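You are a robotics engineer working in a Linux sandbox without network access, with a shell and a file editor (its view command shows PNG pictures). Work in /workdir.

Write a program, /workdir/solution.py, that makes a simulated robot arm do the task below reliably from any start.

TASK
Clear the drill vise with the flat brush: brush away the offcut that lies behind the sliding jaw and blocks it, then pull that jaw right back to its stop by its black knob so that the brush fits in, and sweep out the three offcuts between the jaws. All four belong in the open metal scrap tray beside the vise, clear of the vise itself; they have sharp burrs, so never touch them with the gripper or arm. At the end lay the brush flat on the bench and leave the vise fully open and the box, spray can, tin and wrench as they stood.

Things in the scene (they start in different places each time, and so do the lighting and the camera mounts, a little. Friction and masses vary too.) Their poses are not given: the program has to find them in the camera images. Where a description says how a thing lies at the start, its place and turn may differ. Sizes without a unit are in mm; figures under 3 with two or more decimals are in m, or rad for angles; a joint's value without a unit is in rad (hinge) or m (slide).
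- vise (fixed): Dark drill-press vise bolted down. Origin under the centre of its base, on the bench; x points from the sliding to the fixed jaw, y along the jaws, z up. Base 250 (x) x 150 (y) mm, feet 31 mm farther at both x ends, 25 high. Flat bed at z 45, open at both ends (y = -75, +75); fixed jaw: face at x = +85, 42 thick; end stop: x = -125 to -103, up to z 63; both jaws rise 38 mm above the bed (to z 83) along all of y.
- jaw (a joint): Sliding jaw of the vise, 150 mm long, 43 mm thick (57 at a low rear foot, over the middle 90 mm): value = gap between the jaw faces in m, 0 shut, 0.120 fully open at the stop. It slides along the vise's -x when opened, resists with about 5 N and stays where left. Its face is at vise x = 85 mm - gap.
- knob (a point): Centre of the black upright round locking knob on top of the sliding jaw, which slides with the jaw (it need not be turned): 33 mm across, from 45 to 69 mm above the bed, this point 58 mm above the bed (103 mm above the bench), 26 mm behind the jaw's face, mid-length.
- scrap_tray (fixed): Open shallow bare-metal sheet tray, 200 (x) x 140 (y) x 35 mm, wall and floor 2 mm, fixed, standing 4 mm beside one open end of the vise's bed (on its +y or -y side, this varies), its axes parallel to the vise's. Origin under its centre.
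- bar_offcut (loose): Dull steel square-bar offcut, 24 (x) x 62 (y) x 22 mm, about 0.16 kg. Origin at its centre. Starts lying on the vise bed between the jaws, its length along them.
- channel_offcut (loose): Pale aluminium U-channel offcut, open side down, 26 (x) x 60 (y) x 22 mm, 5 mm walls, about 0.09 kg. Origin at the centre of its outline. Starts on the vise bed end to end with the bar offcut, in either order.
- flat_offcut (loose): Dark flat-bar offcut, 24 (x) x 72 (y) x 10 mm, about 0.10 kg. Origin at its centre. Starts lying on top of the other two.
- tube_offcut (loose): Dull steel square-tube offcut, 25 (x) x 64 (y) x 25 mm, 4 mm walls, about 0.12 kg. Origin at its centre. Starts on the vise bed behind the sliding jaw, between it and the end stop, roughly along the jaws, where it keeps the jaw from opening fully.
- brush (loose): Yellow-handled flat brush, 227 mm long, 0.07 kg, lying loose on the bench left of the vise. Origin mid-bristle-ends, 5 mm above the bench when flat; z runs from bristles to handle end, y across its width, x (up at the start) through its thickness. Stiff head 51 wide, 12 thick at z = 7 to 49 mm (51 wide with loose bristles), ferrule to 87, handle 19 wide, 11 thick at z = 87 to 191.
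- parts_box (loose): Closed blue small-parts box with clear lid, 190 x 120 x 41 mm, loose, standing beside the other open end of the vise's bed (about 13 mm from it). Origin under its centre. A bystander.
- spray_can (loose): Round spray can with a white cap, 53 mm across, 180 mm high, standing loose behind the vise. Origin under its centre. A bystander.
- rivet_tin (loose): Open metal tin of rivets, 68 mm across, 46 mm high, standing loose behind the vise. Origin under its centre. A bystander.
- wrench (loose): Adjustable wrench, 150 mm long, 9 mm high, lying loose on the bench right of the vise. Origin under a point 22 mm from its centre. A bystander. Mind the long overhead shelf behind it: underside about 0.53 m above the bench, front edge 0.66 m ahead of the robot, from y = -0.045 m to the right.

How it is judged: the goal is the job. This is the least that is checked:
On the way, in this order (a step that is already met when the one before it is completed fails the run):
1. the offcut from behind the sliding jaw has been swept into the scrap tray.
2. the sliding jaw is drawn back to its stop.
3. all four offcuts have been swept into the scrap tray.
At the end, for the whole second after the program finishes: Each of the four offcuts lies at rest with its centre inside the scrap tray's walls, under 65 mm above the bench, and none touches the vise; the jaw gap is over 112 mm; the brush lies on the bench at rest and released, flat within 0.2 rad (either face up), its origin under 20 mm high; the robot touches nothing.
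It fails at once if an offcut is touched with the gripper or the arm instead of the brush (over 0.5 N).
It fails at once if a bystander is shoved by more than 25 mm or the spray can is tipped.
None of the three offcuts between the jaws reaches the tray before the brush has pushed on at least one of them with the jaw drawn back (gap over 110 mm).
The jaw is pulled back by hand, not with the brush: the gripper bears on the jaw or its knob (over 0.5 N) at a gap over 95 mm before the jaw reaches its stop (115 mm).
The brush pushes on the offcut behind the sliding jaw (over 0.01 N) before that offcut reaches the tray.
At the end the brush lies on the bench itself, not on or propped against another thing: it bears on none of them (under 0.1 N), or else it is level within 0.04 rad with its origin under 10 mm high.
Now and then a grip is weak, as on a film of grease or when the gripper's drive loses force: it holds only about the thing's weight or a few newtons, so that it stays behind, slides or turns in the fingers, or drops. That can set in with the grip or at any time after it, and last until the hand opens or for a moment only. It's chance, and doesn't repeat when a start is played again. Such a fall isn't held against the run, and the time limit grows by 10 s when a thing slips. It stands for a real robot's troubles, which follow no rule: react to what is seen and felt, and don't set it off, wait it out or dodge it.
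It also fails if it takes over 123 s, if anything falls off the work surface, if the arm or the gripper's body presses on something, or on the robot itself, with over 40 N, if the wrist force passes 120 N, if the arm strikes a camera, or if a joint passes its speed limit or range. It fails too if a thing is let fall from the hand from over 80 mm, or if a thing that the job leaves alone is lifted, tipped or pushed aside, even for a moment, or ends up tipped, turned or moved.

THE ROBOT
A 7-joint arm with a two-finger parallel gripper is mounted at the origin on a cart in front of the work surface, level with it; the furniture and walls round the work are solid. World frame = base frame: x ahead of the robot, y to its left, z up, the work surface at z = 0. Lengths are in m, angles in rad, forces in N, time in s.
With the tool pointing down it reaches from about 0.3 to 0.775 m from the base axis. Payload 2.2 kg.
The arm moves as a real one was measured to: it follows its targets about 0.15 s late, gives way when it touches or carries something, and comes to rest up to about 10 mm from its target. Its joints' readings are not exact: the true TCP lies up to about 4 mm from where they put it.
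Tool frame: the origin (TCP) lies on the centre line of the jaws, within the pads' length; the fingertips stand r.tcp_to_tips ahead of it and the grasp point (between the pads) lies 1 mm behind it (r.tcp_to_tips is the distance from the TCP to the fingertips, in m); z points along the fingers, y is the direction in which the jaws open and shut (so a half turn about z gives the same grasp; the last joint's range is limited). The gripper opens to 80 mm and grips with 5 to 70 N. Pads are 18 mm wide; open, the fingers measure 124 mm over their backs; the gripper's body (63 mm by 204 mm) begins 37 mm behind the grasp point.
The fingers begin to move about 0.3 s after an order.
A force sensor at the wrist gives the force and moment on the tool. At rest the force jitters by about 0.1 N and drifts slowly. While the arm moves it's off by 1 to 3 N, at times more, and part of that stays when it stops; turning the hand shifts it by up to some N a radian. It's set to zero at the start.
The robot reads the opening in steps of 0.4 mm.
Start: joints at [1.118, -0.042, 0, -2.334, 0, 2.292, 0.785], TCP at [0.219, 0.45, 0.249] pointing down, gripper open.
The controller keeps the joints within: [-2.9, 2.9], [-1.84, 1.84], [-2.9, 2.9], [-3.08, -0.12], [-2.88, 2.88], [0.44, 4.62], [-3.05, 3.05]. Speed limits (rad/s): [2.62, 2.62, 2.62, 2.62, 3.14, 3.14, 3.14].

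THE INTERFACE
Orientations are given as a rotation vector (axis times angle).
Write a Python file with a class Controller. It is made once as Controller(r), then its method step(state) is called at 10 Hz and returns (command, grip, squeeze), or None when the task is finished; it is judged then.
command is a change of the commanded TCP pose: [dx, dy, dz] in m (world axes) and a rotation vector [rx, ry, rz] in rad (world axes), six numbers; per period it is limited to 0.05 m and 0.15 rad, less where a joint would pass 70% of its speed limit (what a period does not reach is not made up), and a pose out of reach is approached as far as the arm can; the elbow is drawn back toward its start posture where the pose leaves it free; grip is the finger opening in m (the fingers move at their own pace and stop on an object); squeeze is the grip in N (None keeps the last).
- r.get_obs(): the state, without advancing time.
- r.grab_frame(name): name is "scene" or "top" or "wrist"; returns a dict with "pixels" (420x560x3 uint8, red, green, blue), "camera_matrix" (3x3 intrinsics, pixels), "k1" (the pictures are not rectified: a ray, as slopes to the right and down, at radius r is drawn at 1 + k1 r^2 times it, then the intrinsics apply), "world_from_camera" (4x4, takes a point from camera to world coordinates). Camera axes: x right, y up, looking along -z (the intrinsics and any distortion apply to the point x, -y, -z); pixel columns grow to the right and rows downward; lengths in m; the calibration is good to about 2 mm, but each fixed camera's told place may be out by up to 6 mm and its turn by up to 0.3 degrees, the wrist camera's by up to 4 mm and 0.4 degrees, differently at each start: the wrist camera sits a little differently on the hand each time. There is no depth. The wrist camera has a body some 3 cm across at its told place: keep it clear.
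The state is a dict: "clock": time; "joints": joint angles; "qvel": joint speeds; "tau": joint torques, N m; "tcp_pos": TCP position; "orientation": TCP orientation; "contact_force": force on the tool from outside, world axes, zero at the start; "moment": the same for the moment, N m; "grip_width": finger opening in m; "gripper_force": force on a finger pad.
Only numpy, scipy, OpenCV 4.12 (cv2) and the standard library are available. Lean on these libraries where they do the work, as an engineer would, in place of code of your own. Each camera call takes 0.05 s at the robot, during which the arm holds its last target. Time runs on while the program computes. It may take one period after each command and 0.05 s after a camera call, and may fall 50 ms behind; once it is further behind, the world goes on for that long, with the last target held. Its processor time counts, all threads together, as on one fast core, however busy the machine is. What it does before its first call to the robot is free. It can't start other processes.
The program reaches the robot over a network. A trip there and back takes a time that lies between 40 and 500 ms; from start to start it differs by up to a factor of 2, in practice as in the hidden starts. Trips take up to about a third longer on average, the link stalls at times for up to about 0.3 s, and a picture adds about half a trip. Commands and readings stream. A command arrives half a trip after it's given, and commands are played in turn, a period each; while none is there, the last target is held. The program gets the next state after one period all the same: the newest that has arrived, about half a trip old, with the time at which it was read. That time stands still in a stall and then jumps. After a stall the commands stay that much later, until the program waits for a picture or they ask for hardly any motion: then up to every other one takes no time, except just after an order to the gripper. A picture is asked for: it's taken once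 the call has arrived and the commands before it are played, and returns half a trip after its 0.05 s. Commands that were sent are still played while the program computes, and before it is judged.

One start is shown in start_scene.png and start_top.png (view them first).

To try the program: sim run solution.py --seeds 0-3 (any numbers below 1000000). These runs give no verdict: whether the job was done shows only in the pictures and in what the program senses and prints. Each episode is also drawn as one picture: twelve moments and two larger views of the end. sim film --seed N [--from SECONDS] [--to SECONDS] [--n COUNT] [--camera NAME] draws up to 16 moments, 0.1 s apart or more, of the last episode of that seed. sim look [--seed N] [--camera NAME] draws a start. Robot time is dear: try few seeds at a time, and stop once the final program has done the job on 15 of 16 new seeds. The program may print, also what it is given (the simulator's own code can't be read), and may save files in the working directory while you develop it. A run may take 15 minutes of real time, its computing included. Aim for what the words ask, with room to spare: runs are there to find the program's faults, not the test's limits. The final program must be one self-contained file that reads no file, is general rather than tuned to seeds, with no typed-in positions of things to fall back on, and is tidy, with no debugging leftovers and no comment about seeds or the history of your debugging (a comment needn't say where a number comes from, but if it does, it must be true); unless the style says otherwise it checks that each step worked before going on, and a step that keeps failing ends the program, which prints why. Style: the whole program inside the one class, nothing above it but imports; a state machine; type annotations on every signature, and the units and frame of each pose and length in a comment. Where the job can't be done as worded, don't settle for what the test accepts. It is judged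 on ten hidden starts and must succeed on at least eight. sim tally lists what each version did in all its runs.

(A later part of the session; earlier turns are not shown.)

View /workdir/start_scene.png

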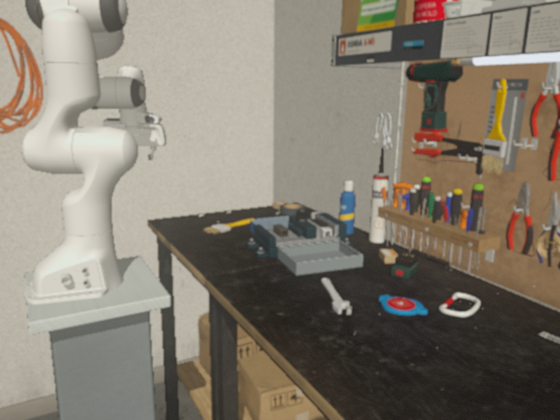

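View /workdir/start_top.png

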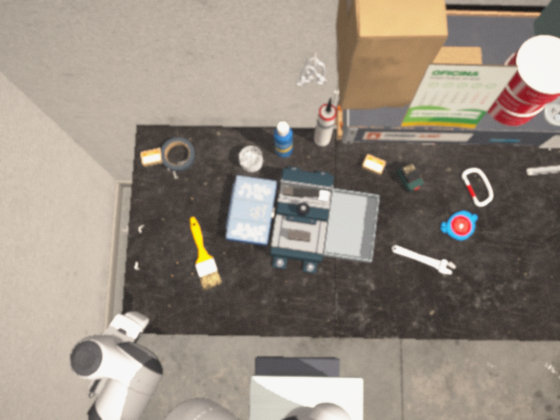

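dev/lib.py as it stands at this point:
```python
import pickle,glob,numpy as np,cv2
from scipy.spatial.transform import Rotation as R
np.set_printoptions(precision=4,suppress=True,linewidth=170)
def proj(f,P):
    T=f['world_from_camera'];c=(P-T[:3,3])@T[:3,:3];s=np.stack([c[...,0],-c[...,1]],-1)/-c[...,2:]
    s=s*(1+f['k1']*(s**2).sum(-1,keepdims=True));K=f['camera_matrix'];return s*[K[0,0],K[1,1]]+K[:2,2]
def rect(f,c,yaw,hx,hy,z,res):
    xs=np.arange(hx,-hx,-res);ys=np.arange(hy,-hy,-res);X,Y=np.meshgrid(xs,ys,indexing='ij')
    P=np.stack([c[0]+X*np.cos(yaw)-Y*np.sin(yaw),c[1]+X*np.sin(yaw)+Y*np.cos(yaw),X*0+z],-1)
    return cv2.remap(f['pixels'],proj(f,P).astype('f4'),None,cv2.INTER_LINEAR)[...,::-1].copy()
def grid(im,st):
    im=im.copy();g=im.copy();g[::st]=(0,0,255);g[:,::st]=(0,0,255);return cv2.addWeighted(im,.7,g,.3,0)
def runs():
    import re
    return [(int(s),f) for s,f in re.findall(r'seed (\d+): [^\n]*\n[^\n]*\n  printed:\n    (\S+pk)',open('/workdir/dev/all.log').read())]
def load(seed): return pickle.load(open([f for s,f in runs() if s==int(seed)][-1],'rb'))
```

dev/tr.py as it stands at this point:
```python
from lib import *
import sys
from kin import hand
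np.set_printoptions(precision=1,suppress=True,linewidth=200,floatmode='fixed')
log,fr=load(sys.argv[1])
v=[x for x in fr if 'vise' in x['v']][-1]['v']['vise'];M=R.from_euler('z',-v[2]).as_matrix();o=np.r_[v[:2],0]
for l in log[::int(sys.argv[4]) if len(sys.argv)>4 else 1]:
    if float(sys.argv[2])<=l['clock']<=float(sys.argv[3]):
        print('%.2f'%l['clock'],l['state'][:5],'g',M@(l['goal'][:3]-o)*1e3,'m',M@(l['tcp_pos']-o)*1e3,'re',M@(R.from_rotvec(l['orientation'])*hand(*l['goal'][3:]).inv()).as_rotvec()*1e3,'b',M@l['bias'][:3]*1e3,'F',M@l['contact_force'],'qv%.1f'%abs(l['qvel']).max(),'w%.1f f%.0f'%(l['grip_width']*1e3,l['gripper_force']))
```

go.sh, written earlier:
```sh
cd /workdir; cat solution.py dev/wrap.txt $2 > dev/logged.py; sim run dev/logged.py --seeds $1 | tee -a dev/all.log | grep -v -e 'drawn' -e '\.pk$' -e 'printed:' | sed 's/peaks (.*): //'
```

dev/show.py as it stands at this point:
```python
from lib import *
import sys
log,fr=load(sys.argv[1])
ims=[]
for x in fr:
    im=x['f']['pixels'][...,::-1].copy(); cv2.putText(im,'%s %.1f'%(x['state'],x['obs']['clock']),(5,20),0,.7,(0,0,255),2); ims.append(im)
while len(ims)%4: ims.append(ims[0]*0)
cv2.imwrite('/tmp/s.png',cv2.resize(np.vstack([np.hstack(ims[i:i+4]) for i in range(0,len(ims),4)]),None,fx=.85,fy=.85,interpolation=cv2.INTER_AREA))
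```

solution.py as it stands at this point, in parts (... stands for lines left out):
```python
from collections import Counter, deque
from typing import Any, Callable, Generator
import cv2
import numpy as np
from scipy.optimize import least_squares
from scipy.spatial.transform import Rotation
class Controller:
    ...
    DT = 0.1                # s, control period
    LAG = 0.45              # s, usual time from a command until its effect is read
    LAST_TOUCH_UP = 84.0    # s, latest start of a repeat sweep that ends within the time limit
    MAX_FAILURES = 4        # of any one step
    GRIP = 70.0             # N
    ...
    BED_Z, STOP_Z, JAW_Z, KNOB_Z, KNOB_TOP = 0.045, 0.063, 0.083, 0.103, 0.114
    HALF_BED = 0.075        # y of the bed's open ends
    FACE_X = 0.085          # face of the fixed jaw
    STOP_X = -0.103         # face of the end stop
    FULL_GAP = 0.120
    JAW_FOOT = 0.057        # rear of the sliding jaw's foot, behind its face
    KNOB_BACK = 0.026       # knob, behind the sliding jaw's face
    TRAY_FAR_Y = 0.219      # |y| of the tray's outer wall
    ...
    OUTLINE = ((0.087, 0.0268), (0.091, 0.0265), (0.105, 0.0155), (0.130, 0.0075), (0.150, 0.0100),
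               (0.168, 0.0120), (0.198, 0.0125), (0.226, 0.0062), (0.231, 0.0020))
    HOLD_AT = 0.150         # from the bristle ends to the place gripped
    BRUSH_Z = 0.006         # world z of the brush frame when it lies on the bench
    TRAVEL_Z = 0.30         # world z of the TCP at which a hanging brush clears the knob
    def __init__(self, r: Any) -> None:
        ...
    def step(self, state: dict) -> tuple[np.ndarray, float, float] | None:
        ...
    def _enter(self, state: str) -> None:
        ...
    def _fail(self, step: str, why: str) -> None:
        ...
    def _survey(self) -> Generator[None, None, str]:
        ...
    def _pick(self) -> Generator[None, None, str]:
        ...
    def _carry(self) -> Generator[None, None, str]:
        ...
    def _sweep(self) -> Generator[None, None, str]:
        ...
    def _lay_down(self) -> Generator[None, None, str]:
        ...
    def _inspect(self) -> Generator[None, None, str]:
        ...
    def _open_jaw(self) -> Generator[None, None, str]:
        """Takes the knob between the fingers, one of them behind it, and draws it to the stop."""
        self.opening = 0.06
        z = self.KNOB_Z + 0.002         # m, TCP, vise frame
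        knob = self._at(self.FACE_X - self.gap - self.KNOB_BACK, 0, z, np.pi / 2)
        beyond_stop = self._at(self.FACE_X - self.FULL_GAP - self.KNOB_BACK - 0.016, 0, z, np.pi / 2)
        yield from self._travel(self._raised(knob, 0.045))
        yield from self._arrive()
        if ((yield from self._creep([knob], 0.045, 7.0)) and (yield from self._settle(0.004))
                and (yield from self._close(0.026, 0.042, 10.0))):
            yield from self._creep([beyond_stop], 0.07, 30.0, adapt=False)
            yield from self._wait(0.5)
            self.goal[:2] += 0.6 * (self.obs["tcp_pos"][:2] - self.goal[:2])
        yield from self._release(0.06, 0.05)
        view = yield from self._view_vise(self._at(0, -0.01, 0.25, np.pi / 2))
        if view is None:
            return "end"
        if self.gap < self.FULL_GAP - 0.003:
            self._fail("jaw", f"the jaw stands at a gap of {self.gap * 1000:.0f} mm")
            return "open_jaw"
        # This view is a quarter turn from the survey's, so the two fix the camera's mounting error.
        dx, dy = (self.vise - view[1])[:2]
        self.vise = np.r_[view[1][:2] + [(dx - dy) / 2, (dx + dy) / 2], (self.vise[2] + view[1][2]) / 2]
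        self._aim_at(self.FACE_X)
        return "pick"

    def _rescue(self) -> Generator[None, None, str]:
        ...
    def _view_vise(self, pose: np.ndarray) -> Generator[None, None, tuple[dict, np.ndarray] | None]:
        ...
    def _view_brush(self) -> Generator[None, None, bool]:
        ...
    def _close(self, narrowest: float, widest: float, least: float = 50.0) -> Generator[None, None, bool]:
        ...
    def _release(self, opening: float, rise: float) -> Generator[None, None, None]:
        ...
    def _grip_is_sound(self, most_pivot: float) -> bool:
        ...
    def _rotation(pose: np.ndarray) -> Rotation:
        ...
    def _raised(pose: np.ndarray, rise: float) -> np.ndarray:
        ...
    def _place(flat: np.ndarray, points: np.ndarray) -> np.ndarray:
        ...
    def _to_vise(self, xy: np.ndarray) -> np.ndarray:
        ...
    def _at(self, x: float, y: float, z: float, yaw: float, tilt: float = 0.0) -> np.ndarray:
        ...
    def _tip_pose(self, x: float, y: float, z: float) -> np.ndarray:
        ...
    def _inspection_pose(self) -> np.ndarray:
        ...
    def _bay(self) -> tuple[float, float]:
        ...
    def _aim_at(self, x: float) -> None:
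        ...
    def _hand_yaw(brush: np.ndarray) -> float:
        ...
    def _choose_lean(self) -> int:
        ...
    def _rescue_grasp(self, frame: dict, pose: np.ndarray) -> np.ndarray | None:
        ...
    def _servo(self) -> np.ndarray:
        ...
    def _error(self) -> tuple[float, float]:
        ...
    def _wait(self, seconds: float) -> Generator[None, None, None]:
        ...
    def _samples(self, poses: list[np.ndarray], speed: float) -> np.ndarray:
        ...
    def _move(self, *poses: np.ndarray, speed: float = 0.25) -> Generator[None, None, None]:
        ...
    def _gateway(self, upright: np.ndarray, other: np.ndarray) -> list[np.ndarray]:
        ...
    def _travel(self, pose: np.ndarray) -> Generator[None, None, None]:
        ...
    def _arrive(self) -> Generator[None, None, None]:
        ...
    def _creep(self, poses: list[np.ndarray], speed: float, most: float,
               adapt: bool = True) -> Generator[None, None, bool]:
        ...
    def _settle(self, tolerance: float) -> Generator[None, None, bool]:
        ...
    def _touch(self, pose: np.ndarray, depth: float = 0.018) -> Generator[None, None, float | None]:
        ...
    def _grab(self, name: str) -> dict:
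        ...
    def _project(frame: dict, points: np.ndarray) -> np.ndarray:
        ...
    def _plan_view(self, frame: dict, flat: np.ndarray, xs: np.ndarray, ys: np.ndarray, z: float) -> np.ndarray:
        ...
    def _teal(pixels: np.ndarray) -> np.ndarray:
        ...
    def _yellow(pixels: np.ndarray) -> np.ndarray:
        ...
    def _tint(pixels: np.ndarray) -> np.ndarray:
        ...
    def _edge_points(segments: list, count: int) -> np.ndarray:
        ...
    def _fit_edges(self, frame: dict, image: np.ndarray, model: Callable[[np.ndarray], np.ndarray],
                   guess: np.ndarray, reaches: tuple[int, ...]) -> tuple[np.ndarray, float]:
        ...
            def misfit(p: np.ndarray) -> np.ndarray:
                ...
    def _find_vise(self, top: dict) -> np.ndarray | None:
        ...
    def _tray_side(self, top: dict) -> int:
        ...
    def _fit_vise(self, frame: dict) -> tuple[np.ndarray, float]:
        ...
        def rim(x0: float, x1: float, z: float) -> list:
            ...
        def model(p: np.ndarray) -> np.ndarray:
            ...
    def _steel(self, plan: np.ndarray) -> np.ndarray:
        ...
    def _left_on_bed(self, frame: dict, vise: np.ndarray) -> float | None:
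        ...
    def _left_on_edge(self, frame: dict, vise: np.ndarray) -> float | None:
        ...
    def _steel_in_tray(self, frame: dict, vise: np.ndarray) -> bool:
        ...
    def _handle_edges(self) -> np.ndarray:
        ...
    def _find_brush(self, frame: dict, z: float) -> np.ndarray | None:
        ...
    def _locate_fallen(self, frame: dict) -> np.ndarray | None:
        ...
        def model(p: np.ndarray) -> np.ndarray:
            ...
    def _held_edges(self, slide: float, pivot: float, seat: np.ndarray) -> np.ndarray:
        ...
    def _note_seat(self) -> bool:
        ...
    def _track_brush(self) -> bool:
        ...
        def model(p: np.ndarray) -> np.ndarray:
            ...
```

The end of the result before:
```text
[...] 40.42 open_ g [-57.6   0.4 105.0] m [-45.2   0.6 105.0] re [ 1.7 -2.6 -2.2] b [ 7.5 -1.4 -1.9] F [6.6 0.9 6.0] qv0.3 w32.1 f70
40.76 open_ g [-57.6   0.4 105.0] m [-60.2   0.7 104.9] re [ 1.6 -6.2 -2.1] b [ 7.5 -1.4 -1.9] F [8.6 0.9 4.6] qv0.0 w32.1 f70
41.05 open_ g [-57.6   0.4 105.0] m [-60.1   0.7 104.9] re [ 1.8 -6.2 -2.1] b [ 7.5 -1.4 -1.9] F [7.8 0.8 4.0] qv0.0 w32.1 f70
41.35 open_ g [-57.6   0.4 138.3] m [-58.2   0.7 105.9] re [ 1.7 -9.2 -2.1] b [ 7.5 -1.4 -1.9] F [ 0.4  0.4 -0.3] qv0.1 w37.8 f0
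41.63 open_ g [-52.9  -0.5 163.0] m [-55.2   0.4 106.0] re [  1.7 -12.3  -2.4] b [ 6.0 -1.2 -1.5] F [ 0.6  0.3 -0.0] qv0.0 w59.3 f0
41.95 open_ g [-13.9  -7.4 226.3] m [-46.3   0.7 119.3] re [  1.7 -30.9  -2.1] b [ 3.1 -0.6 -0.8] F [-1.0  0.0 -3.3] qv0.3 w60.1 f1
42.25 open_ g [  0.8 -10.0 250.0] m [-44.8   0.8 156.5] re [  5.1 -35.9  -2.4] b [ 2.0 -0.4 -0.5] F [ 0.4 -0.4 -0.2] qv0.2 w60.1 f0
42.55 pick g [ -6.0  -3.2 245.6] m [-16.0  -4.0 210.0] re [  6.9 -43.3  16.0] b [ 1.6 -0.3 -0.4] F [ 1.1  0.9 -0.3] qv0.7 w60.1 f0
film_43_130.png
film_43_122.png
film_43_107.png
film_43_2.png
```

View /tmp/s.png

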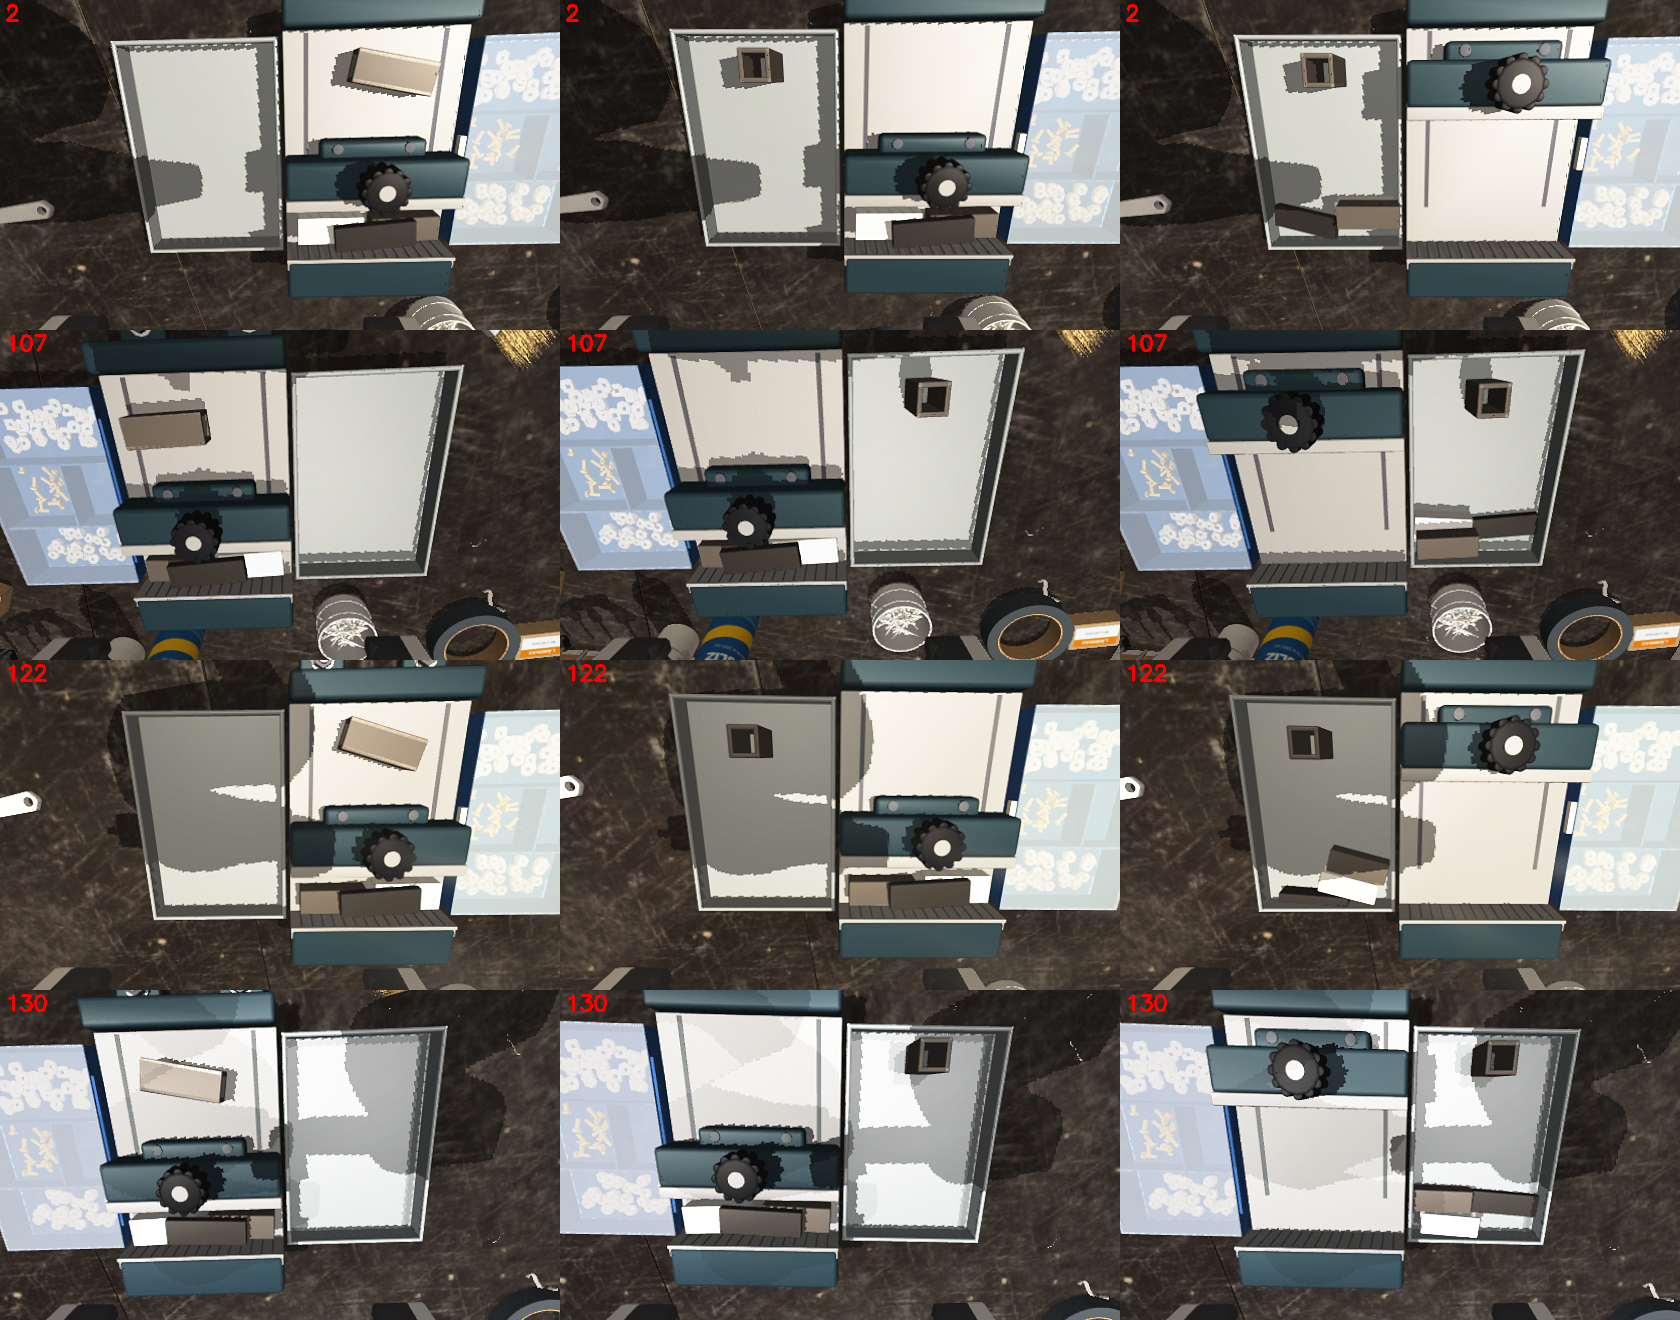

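```bash
cd /workdir; python3 - <<'E'
s=open('solution.py').read()
s=s.replace('''        beyond_stop = self._at(self.FACE_X - self.FULL_GAP - self.KNOB_BACK - 0.016, 0, z, np.pi / 2)
''','''        stop = self.FACE_X - self.FULL_GAP - self.KNOB_BACK     # m, vise x of the knob, jaw fully open
''')
s=s.replace('''            yield from self._creep([beyond_stop], 0.07, 30.0, adapt=False)
            yield from self._wait(0.5)
            self.goal[:2] += 0.6 * (self.obs["tcp_pos"][:2] - self.goal[:2])
        yield from self._release(0.06, 0.05)
''','''            # The arm is springy: aiming past the stop holds the jaw against it with 10 to 20 N.
            self.bias[:2] = 0
            if (yield from self._creep([self._at(stop - 0.017, 0, z, np.pi / 2)], 0.07, 30.0, adapt=False)):
                yield from self._wait(0.3)
                self.goal = self._at(stop - 0.007, 0, z, np.pi / 2)
        yield from self._release(0.08, 0.06)
''')
open('solution.py','w').write(s)
E
cat > dev/inj.py <<'E'
import sys
kind,state,nth,delay=sys.argv[1],sys.argv[2],int(sys.argv[3]),float(sys.argv[4])
open('/workdir/dev/inj.txt','w').write(f'''
_Mid=Controller
class Controller(_Mid):
    _n=0;_t0=None;_on=False;_done=False;_prev=None
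    def step(s,st):
        if s._on and {kind!r}=='weak': st=dict(st,gripper_force=70. if st['gripper_force']>1 else 0.)
        o=super().step(st)
        if s.state!=s._prev:
            s._prev=s.state
            if s.state=={state!r}:
                s._n+=1
                if s._n=={nth}: s._t0=st['clock']+{delay}
        if o is None: return o
        if s._t0 and not s._done and st['clock']>=s._t0 and not s._on: s._on=True; s._k=0; print('INJECT',st['clock'])
        if s._on:
            s._k+=1
            if o[1]>0.01 or ({kind!r}=='drop' and s._k>6): s._on=False; s._done=True
            elif {kind!r}=='drop': return o[0],0.03,o[2]
            else: return o[0],o[1],5.
        return o
''')
E
python3 dev/inj.py weak carry 1 0.3; bash dev/go.sh 5 dev/inj.txt
python3 dev/inj.py drop carry 2 1.3; bash dev/go.sh 6 dev/inj.txt
python3 dev/inj.py drop sweep 2 3.5; bash dev/go.sh 7 dev/inj.txt; ls -t pics | head -3
```

```text
seed 5: ran (115.06 s, 0.28 s of it while the program computed)
  {'wrist_N': 21.35, 'joint_speed': 0.46}
    10.1 s: the brush slipped as it was lifted
    INJECT 18.6667
    24.0 s: the brush is not held firmly enough to sweep
    Done: the vise is clear and open.
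    [ 0.5538  0.1503 -0.1093] 1 gap 120.3 | 0 survey 95 | 3 pick 94 T2.7/1 95 80 ( s21 p0.53 f0) TNone 95 T2.9/2 91 91 ( s2 p0.00 f69) | 18 carry-1 95 ( s2 p0.68 f5) | 23 lay_down 95 ( s1 p0.67 f5) T3.6/0 98 | 36 pick 97 T2.7/2 91 93 ( s2 p-0.01 f69) | 42 carry-1 91 ( s1 p0.01 f69) T-3.6/2 91 ( s1 p0.01 f69) | 50 sweep | 57 lay_down 91 ( s2 p0.00 f70) T2.9/3 97 | 67 inspect 94 | 69 open_jaw 92 | 78 pick 97 T2.8/1 95 91 ( s2 p-0.00 f69) | 86 carry-1 93 ( s2 p0.01 f69) T-3.9/2 93 ( s2 p0.01 f69) | 95 sweep | 101 lay_down 93 ( s2 p-0.02 f70) T2.3/3 95 | 111 inspect 97 | 113 end
1 run
seed 6: ran (133.97 s, 1.43 s of it while the program computed)
  {'wrist_N': 20.6, 'joint_speed': 0.48}
    10.5 s: the brush slipped as it was lifted
    INJECT 58.225
    59.8 s: the brush has left the fingers
    79.9 s: the brush does not lie flat in its place
    97.4 s: the brush does not lie flat in its place
    115.1 s: the brush does not lie flat in its place
    [ 0.5027  0.1223 -0.0578] -1 gap 121.0 | 0 survey 85 | 3 pick 74 T2.3/1 91 91 ( s20 p0.58 f0) TNone 76 T2.8/2 91 89 ( s2 p0.00 f70) | 19 carry+1 89 ( s2 p0.01 f70) T0.4/1 91 ( s2 p0.01 f70) | 25 sweep | 31 lay_down 89 ( s2 p0.01 f70) T1.1/1 77 | 38 inspect 85 | 41 open_jaw 87 | 50 pick 80 T2.5/2 91 91 ( s3 p0.09 f70) | 57 carry+1 | 60 rescue 97 97 97 97 97 97 97 97 97 97 97 98 TNone | 70 lay_down 52 50 54 52 36 50 (LOST s0 p-0.01 f70) T0.2/0 75 | 79 rescue 97 97 97 97 97 97 97 97 97 97 TNone | 89 lay_down 50 52 52 52 36 52 (LOST s0 p-0.01 f70) T0.5/2 76 | 97 rescue 97 97 97 97 97 97 97 97 97 97 TNone | 106 lay_down 50 52 56 52 36 54 (LOST s0 p-0.01 f70) T1.1/1 75 | 114 rescue 97 97 97 97 97 97 97 97 97 97 81 97
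    [ 0.5027  0.1223 -0.0578] -1 gap 121.0 TNone | 124 lay_down
    [ 0.5027  0.1223 -0.0578] -1 gap 121.0 52 50 54 54 34 47 (LOST s0 p-0.01 f70)
    [ 0.5027  0.1223 -0.0578] -1 gap 121.0 
    [ 0.5027  0.1223 -0.0578] -1 gap 121.0 T0.2/1
    132.5 s: the brush does not lie flat in its place
    Stopped: the brush does not lie flat in its place (failure 4 of this step)
    [ 0.5027  0.1223 -0.0578] -1 gap 121.0 76 | 132 end
1 run
seed 7: ran (80.56 s, 0.06 s of it while the program computed)
  {'wrist_N': 19.26, 'joint_speed': 0.5}
    INJECT 64.6583
    66.2 s: the brush has left the fingers
    74.8 s: the fallen brush is not in sight
    76.3 s: the fallen brush is not in sight
    77.7 s: the fallen brush is not in sight
    79.1 s: the fallen brush is not in sight
    Stopped: the fallen brush is not in sight (failure 4 of this step)
    [ 0.5852  0.1237 -0.1306] -1 gap 120.5 | 0 survey 95 | 3 pick 89 T2.3/2 91 91 ( s3 p0.09 f70) | 9 carry-1 91 ( s3 p0.11 f70) T0.6/0 91 ( s3 p0.11 f70) | 18 sweep | 24 lay_down 91 ( s3 p0.10 f70) T4.2/1 87 | 34 inspect 94 | 36 open_jaw 87 | 45 pick 92 T2.1/1 91 91 ( s3 p0.00 f70) | 52 carry-1 91 ( s3 p0.01 f70) T-0.9/2 91 ( s3 p0.01 f70) | 61 sweep | 66 rescue RESYNC2.3 | 78 end
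1 run
film_46_7.png
film_45_6.png
film_44_5.png
```

```bash
cd /workdir/dev; cat > show.py <<'E'
from lib import *
import sys
log,fr=load(sys.argv[1]); a,b=map(float,sys.argv[2:4])
ims=[]
for x in fr:
    if a<=x['obs']['clock']<=b:
        im=x['f']['pixels'][...,::-1].copy(); cv2.putText(im,'%s %.1f'%(x['state'],x['obs']['clock']),(5,20),0,.7,(0,0,255),2); ims.append(im)
while len(ims)%4: ims.append(ims[0]*0)
cv2.imwrite(sys.argv[4] if len(sys.argv)>4 else '/tmp/s.png',cv2.resize(np.vstack([np.hstack(ims[i:i+4]) for i in range(0,len(ims),4)]),None,fx=.8,fy=.8,interpolation=cv2.INTER_AREA))
E
python3 show.py 6 56 90 /tmp/a.png; python3 show.py 7 66 77 /tmp/b.png; python3 show.py 5 8 31 /tmp/c.png; python3 tr.py 5 8.5 13 2; python3 tr.py 6 8.5 11.5 2; python3 tr.py 7 7.5 10 1 | cut -c1-60,140-;python3 tr.py 7 70 75 4
```

View /tmp/a.png

View /tmp/b.png

View /tmp/c.png

```text
9.09 pick g [-68.2 323.0  31.4] m [-67.3 324.0  12.4] re [ 0.3 -0.0 -2.4] b [ 5.1  5.9 -2.6] F [-0.2 -1.5 -0.2] qv0.0 w18.9 f4
9.28 pick g [-68.2 323.0  64.1] m [-67.3 324.1  12.4] re [ 0.3 -0.0 -2.4] b [ 5.1  5.9 -2.6] F [-0.1 -1.7 -0.1] qv0.0 w18.9 f4
9.53 pick g [-68.2 323.0  64.4] m [-66.3 325.2  13.8] re [ 2.9 -2.3 -2.3] b [ 5.1  5.9 -2.6] F [-0.3 -1.9 -0.6] qv0.0 w18.9 f4
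10.27 pick g [-68.2 323.0  39.0] m [-61.4 331.2  65.7] re [ 20.8 -16.5  -2.1] b [ 5.1  5.9 -2.6] F [-0.4 -1.9 -0.9] qv0.0 w0.4 f0
10.43 pick g [-68.2 323.0  30.2] m [-61.5 331.1  65.6] re [ 20.5 -16.2  -2.1] b [ 3.4  3.9 -2.9] F [ 0.1 -1.5 -0.1] qv0.0 w0.4 f0
10.63 pick g [-68.2 323.0  25.2] m [-64.1 328.0  60.1] re [12.3 -9.2 -2.2] b [ 2.1  2.2 -1.7] F [ 0.2 -0.9  1.0] qv0.1 w0.4 f0
10.85 pick g [-68.2 323.0  20.2] m [-68.7 322.5  35.1] re [-2.8  3.1 -2.2] b [ 3.4  3.8 -1.7] F [ 0.0 -1.7 -1.0] qv0.2 w0.4 f0
11.06 pick g [-68.2 323.0  15.2] m [-69.7 321.2  26.5] re [-5.6  4.6 -1.7] b [ 3.5  4.0 -2.2] F [ 0.1 -1.9  0.2] qv0.0 w0.4 f0
11.22 pick g [-68.2 323.0  10.2] m [-69.6 321.3  26.6] re [-5.4  4.4 -1.6] b [ 3.5  4.0 -2.6] F [ 0.2 -1.7 -0.1] qv0.0 w0.4 f0
11.46 pick g [-68.2 323.0   5.2] m [-70.1 320.7  22.1] re [-6.0  4.8 -1.5] b [ 4.1  4.7 -2.9] F [-0.4 -1.8  0.3] qv0.1 w0.4 f0
11.67 pick g [-68.2 323.0  22.6] m [-69.4 321.8  21.6] re [-3.8  2.9 -1.2] b [ 4.1  4.7 -2.9] F [-0.8 -2.4  7.0] qv0.0 w0.4 f3
11.83 pick g [-68.2 323.0  22.6] m [-69.3 322.1  21.4] re [-3.4  2.6 -1.0] b [ 4.1  4.7 -2.9] F [-1.8 -3.2 11.3] qv0.0 w0.4 f6
12.06 pick g [-68.2 323.0  22.6] m [-68.4 323.2  21.9] re [-0.9  0.6 -0.9] b [ 4.1  4.7 -2.9] F [ 0.1 -1.2 -0.0] qv0.0 w0.4 f0
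12.27 pick g [-68.2 323.0  29.3] m [-68.3 323.4  22.2] re [-0.6  0.1 -0.8] b [ 4.1  4.7 -2.9] F [ 0.1 -1.6  0.3] qv0.0 w6.0 f0
12.41 pick g [-68.2 323.0  62.6] m [-68.3 323.4  22.2] re [-0.6  0.1 -0.7] b [ 4.1  4.7 -2.9] F [-0.1 -1.8  0.1] qv0.0 w19.7 f0
12.66 pick g [-68.2 323.0 102.6] m [-68.2 323.4  22.2] re [-0.6  0.1 -0.7] b [ 4.1  4.7 -2.9] F [-0.1 -1.7  0.3] qv0.0 w44.6 f0
12.86 pick g [-68.2 323.0 122.6] m [-65.8 326.2  26.2] re [ 6.0 -6.0 -0.4] b [ 4.1  4.7 -2.9] F [ 0.1 -1.5 -1.4] qv0.1 w49.9 f0
8.64 pick g [-13.9 286.8  11.3] m [-13.0 288.9  12.6] re [ 7.5  4.0 -4.2] b [ 4.6  5.4 -1.1] F [-2.0 -1.0  0.3] qv0.0 w37.4 f0
8.83 pick g [-13.9 286.8  11.3] m [-12.9 288.8  12.5] re [ 8.4  4.8 -5.3] b [ 4.6  5.4 -1.1] F [-2.1 -1.7  0.7] qv0.0 w18.9 f37
9.56 pick g [-13.9 286.8  31.0] m [-13.0 289.0  12.5] re [ 9.5  6.0 -6.6] b [ 4.6  5.4 -1.1] F [-1.9 -1.3  0.5] qv0.0 w18.9 f4
9.78 pick g [-13.9 286.8  63.8] m [-13.0 289.0  12.5] re [ 9.6  6.0 -6.6] b [ 4.6  5.4 -1.1] F [-1.7 -1.1  0.4] qv0.0 w18.9 f4
9.98 pick g [-13.9 286.8  64.0] m [-12.4 289.6  13.2] re [10.7  4.5 -6.3] b [ 4.6  5.4 -1.1] F [-2.4 -1.4 -1.4] qv0.0 w18.9 f4
10.70 pick g [-13.9 286.8  38.7] m [ -7.8 294.3  67.4] re [ 27.1 -10.0  -6.9] b [ 4.6  5.4 -1.1] F [-1.7 -1.6 -0.2] qv0.0 w0.4 f0
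10.90 pick g [-13.9 286.8  29.8] m [ -8.0 294.1  67.2] re [26.7 -9.6 -6.8] b [ 3.1  3.5 -1.8] F [-1.7 -1.1  0.7] qv0.0 w0.4 f0
11.03 pick g [-13.9 286.8  24.8] m [ -9.7 292.6  64.6] re [23.1 -5.3 -6.9] b [ 1.7  1.6 -2.1] F [-2.8 -0.4  2.2] qv0.0 w0.4 f0
11.30 pick g [-13.9 286.8  19.8] m [-16.0 286.5  36.0] re [ 6.1 11.6 -6.6] b [ 3.6  3.1 -1.9] F [-2.5 -1.8 -0.8] qv0.2 w0.4 f0
11.49 pick g [-13.9 286.8  14.8] m [-16.8 285.3  27.1] re [ 0.4 12.6 -4.6] b [ 4.3  3.6 -2.0] F [-1.7 -1.0  0.5] qv0.0 w0.4 f0
7.51 pick g [-175.9  300.8   11.3] m [-176.9  299.7   10.3] 
7.58 pick g [-175.9  300.8   11.3] m [-176.9  299.8   10.3] 
7.72 pick g [-175.9  300.8   11.3] m [-177.0  299.8   10.2] 
7.79 pick g [-175.9  300.8   11.3] m [-177.0  299.8   10.2] 
7.91 pick g [-175.9  300.8   11.3] m [-176.9  299.8   10.2] 
8.00 pick g [-175.9  300.8   11.3] m [-176.4  300.4   10.8] 
8.11 pick g [-175.9  300.8   11.3] m [-175.1  301.8   12.1] 
8.21 pick g [-175.9  300.8   11.3] m [-174.8  302.0   12.4] 
8.32 pick g [-175.9  300.8   11.3] m [-174.8  302.0   12.4] 
8.41 pick g [-175.9  300.8   11.3] m [-174.8  302.0   12.4] 
8.51 pick g [-175.9  300.8   17.8] m [-174.8  302.0   12.4] 
8.99 pick g [-175.9  300.8   30.9] m [-174.7  301.9   12.4] 
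9.13 pick g [-175.9  300.8   50.6] m [-174.7  301.9   12.4] 
9.23 pick g [-175.9  300.8   63.7] m [-174.7  301.9   12.4] 
9.31 pick g [-175.9  300.8   70.3] m [-174.5  302.2   12.7] 
9.41 carry g [-175.9  300.8   82.1] m [-172.8  304.2   15.1]
9.91 carry g [-175.9  300.8  105.7] m [-168.1  310.4   68.4]
70.15 rescu g [-146.0  208.0  300.0] m [-135.7  176.0  296.5] re [ -59.6    5.5 -746.4] b [-0.0 -0.0  0.0] F [-0.6 -0.3 -0.8] qv1.1 w40.1 f0
70.55 rescu g [-155.2  236.5  300.0] m [-144.0  202.9  297.5] re [ -43.8  -24.0 -743.6] b [-0.0 -0.0  0.0] F [-0.8 -0.2 -0.5] qv1.2 w40.1 f0
70.96 rescu g [-164.4  265.1  300.0] m [-152.1  228.6  298.5] re [ -23.1  -56.9 -726.3] b [-0.0 -0.0  0.0] F [-1.9  0.4  0.5] qv1.3 w40.1 f0
71.36 rescu g [-173.6  293.7  300.0] m [-165.5  250.5  301.4] re [   9.1  -64.7 -726.2] b [-0.0 -0.0  0.0] F [-1.2  0.3 -0.7] qv1.3 w40.1 f0
71.77 rescu g [-175.9  300.8  300.0] m [-172.5  282.4  299.9] re [  26.7  -40.3 -332.1] b [-0.0 -0.0  0.0] F [-1.8  0.4  1.6] qv1.2 w40.1 f0
72.16 rescu g [-175.9  300.8  300.0] m [-175.7  298.6  299.0] re [  7.0 -20.0 -32.2] b [-0.0 -0.0  0.0] F [-1.5 -1.0 -0.5] qv0.2 w40.1 f0
72.55 rescu g [-175.9  300.8  300.0] m [-174.8  299.4  298.2] re [  4.4 -17.3 -13.7] b [-0.0 -0.0  0.0] F [-1.7 -1.2 -0.4] qv0.1 w40.1 f0
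72.93 rescu g [-175.9  300.8  300.0] m [-174.3  300.2  297.4] re [  4.0 -15.8 -13.0] b [-0.0 -0.0  0.0] F [-1.4 -0.8 -0.4] qv0.1 w40.1 f0
73.36 rescu g [-175.9  300.8  300.0] m [-173.9  300.8  296.8] re [  3.6 -14.8 -12.9] b [-0.0 -0.0  0.0] F [-1.6 -1.1 -0.3] qv0.1 w40.1 f0
73.74 rescu g [-175.9  300.8  300.0] m [-173.6  301.3  296.4] re [  3.2 -14.2 -12.8] b [-0.0 -0.0  0.0] F [-1.6 -0.7 -0.3] qv0.1 w40.1 f0
```

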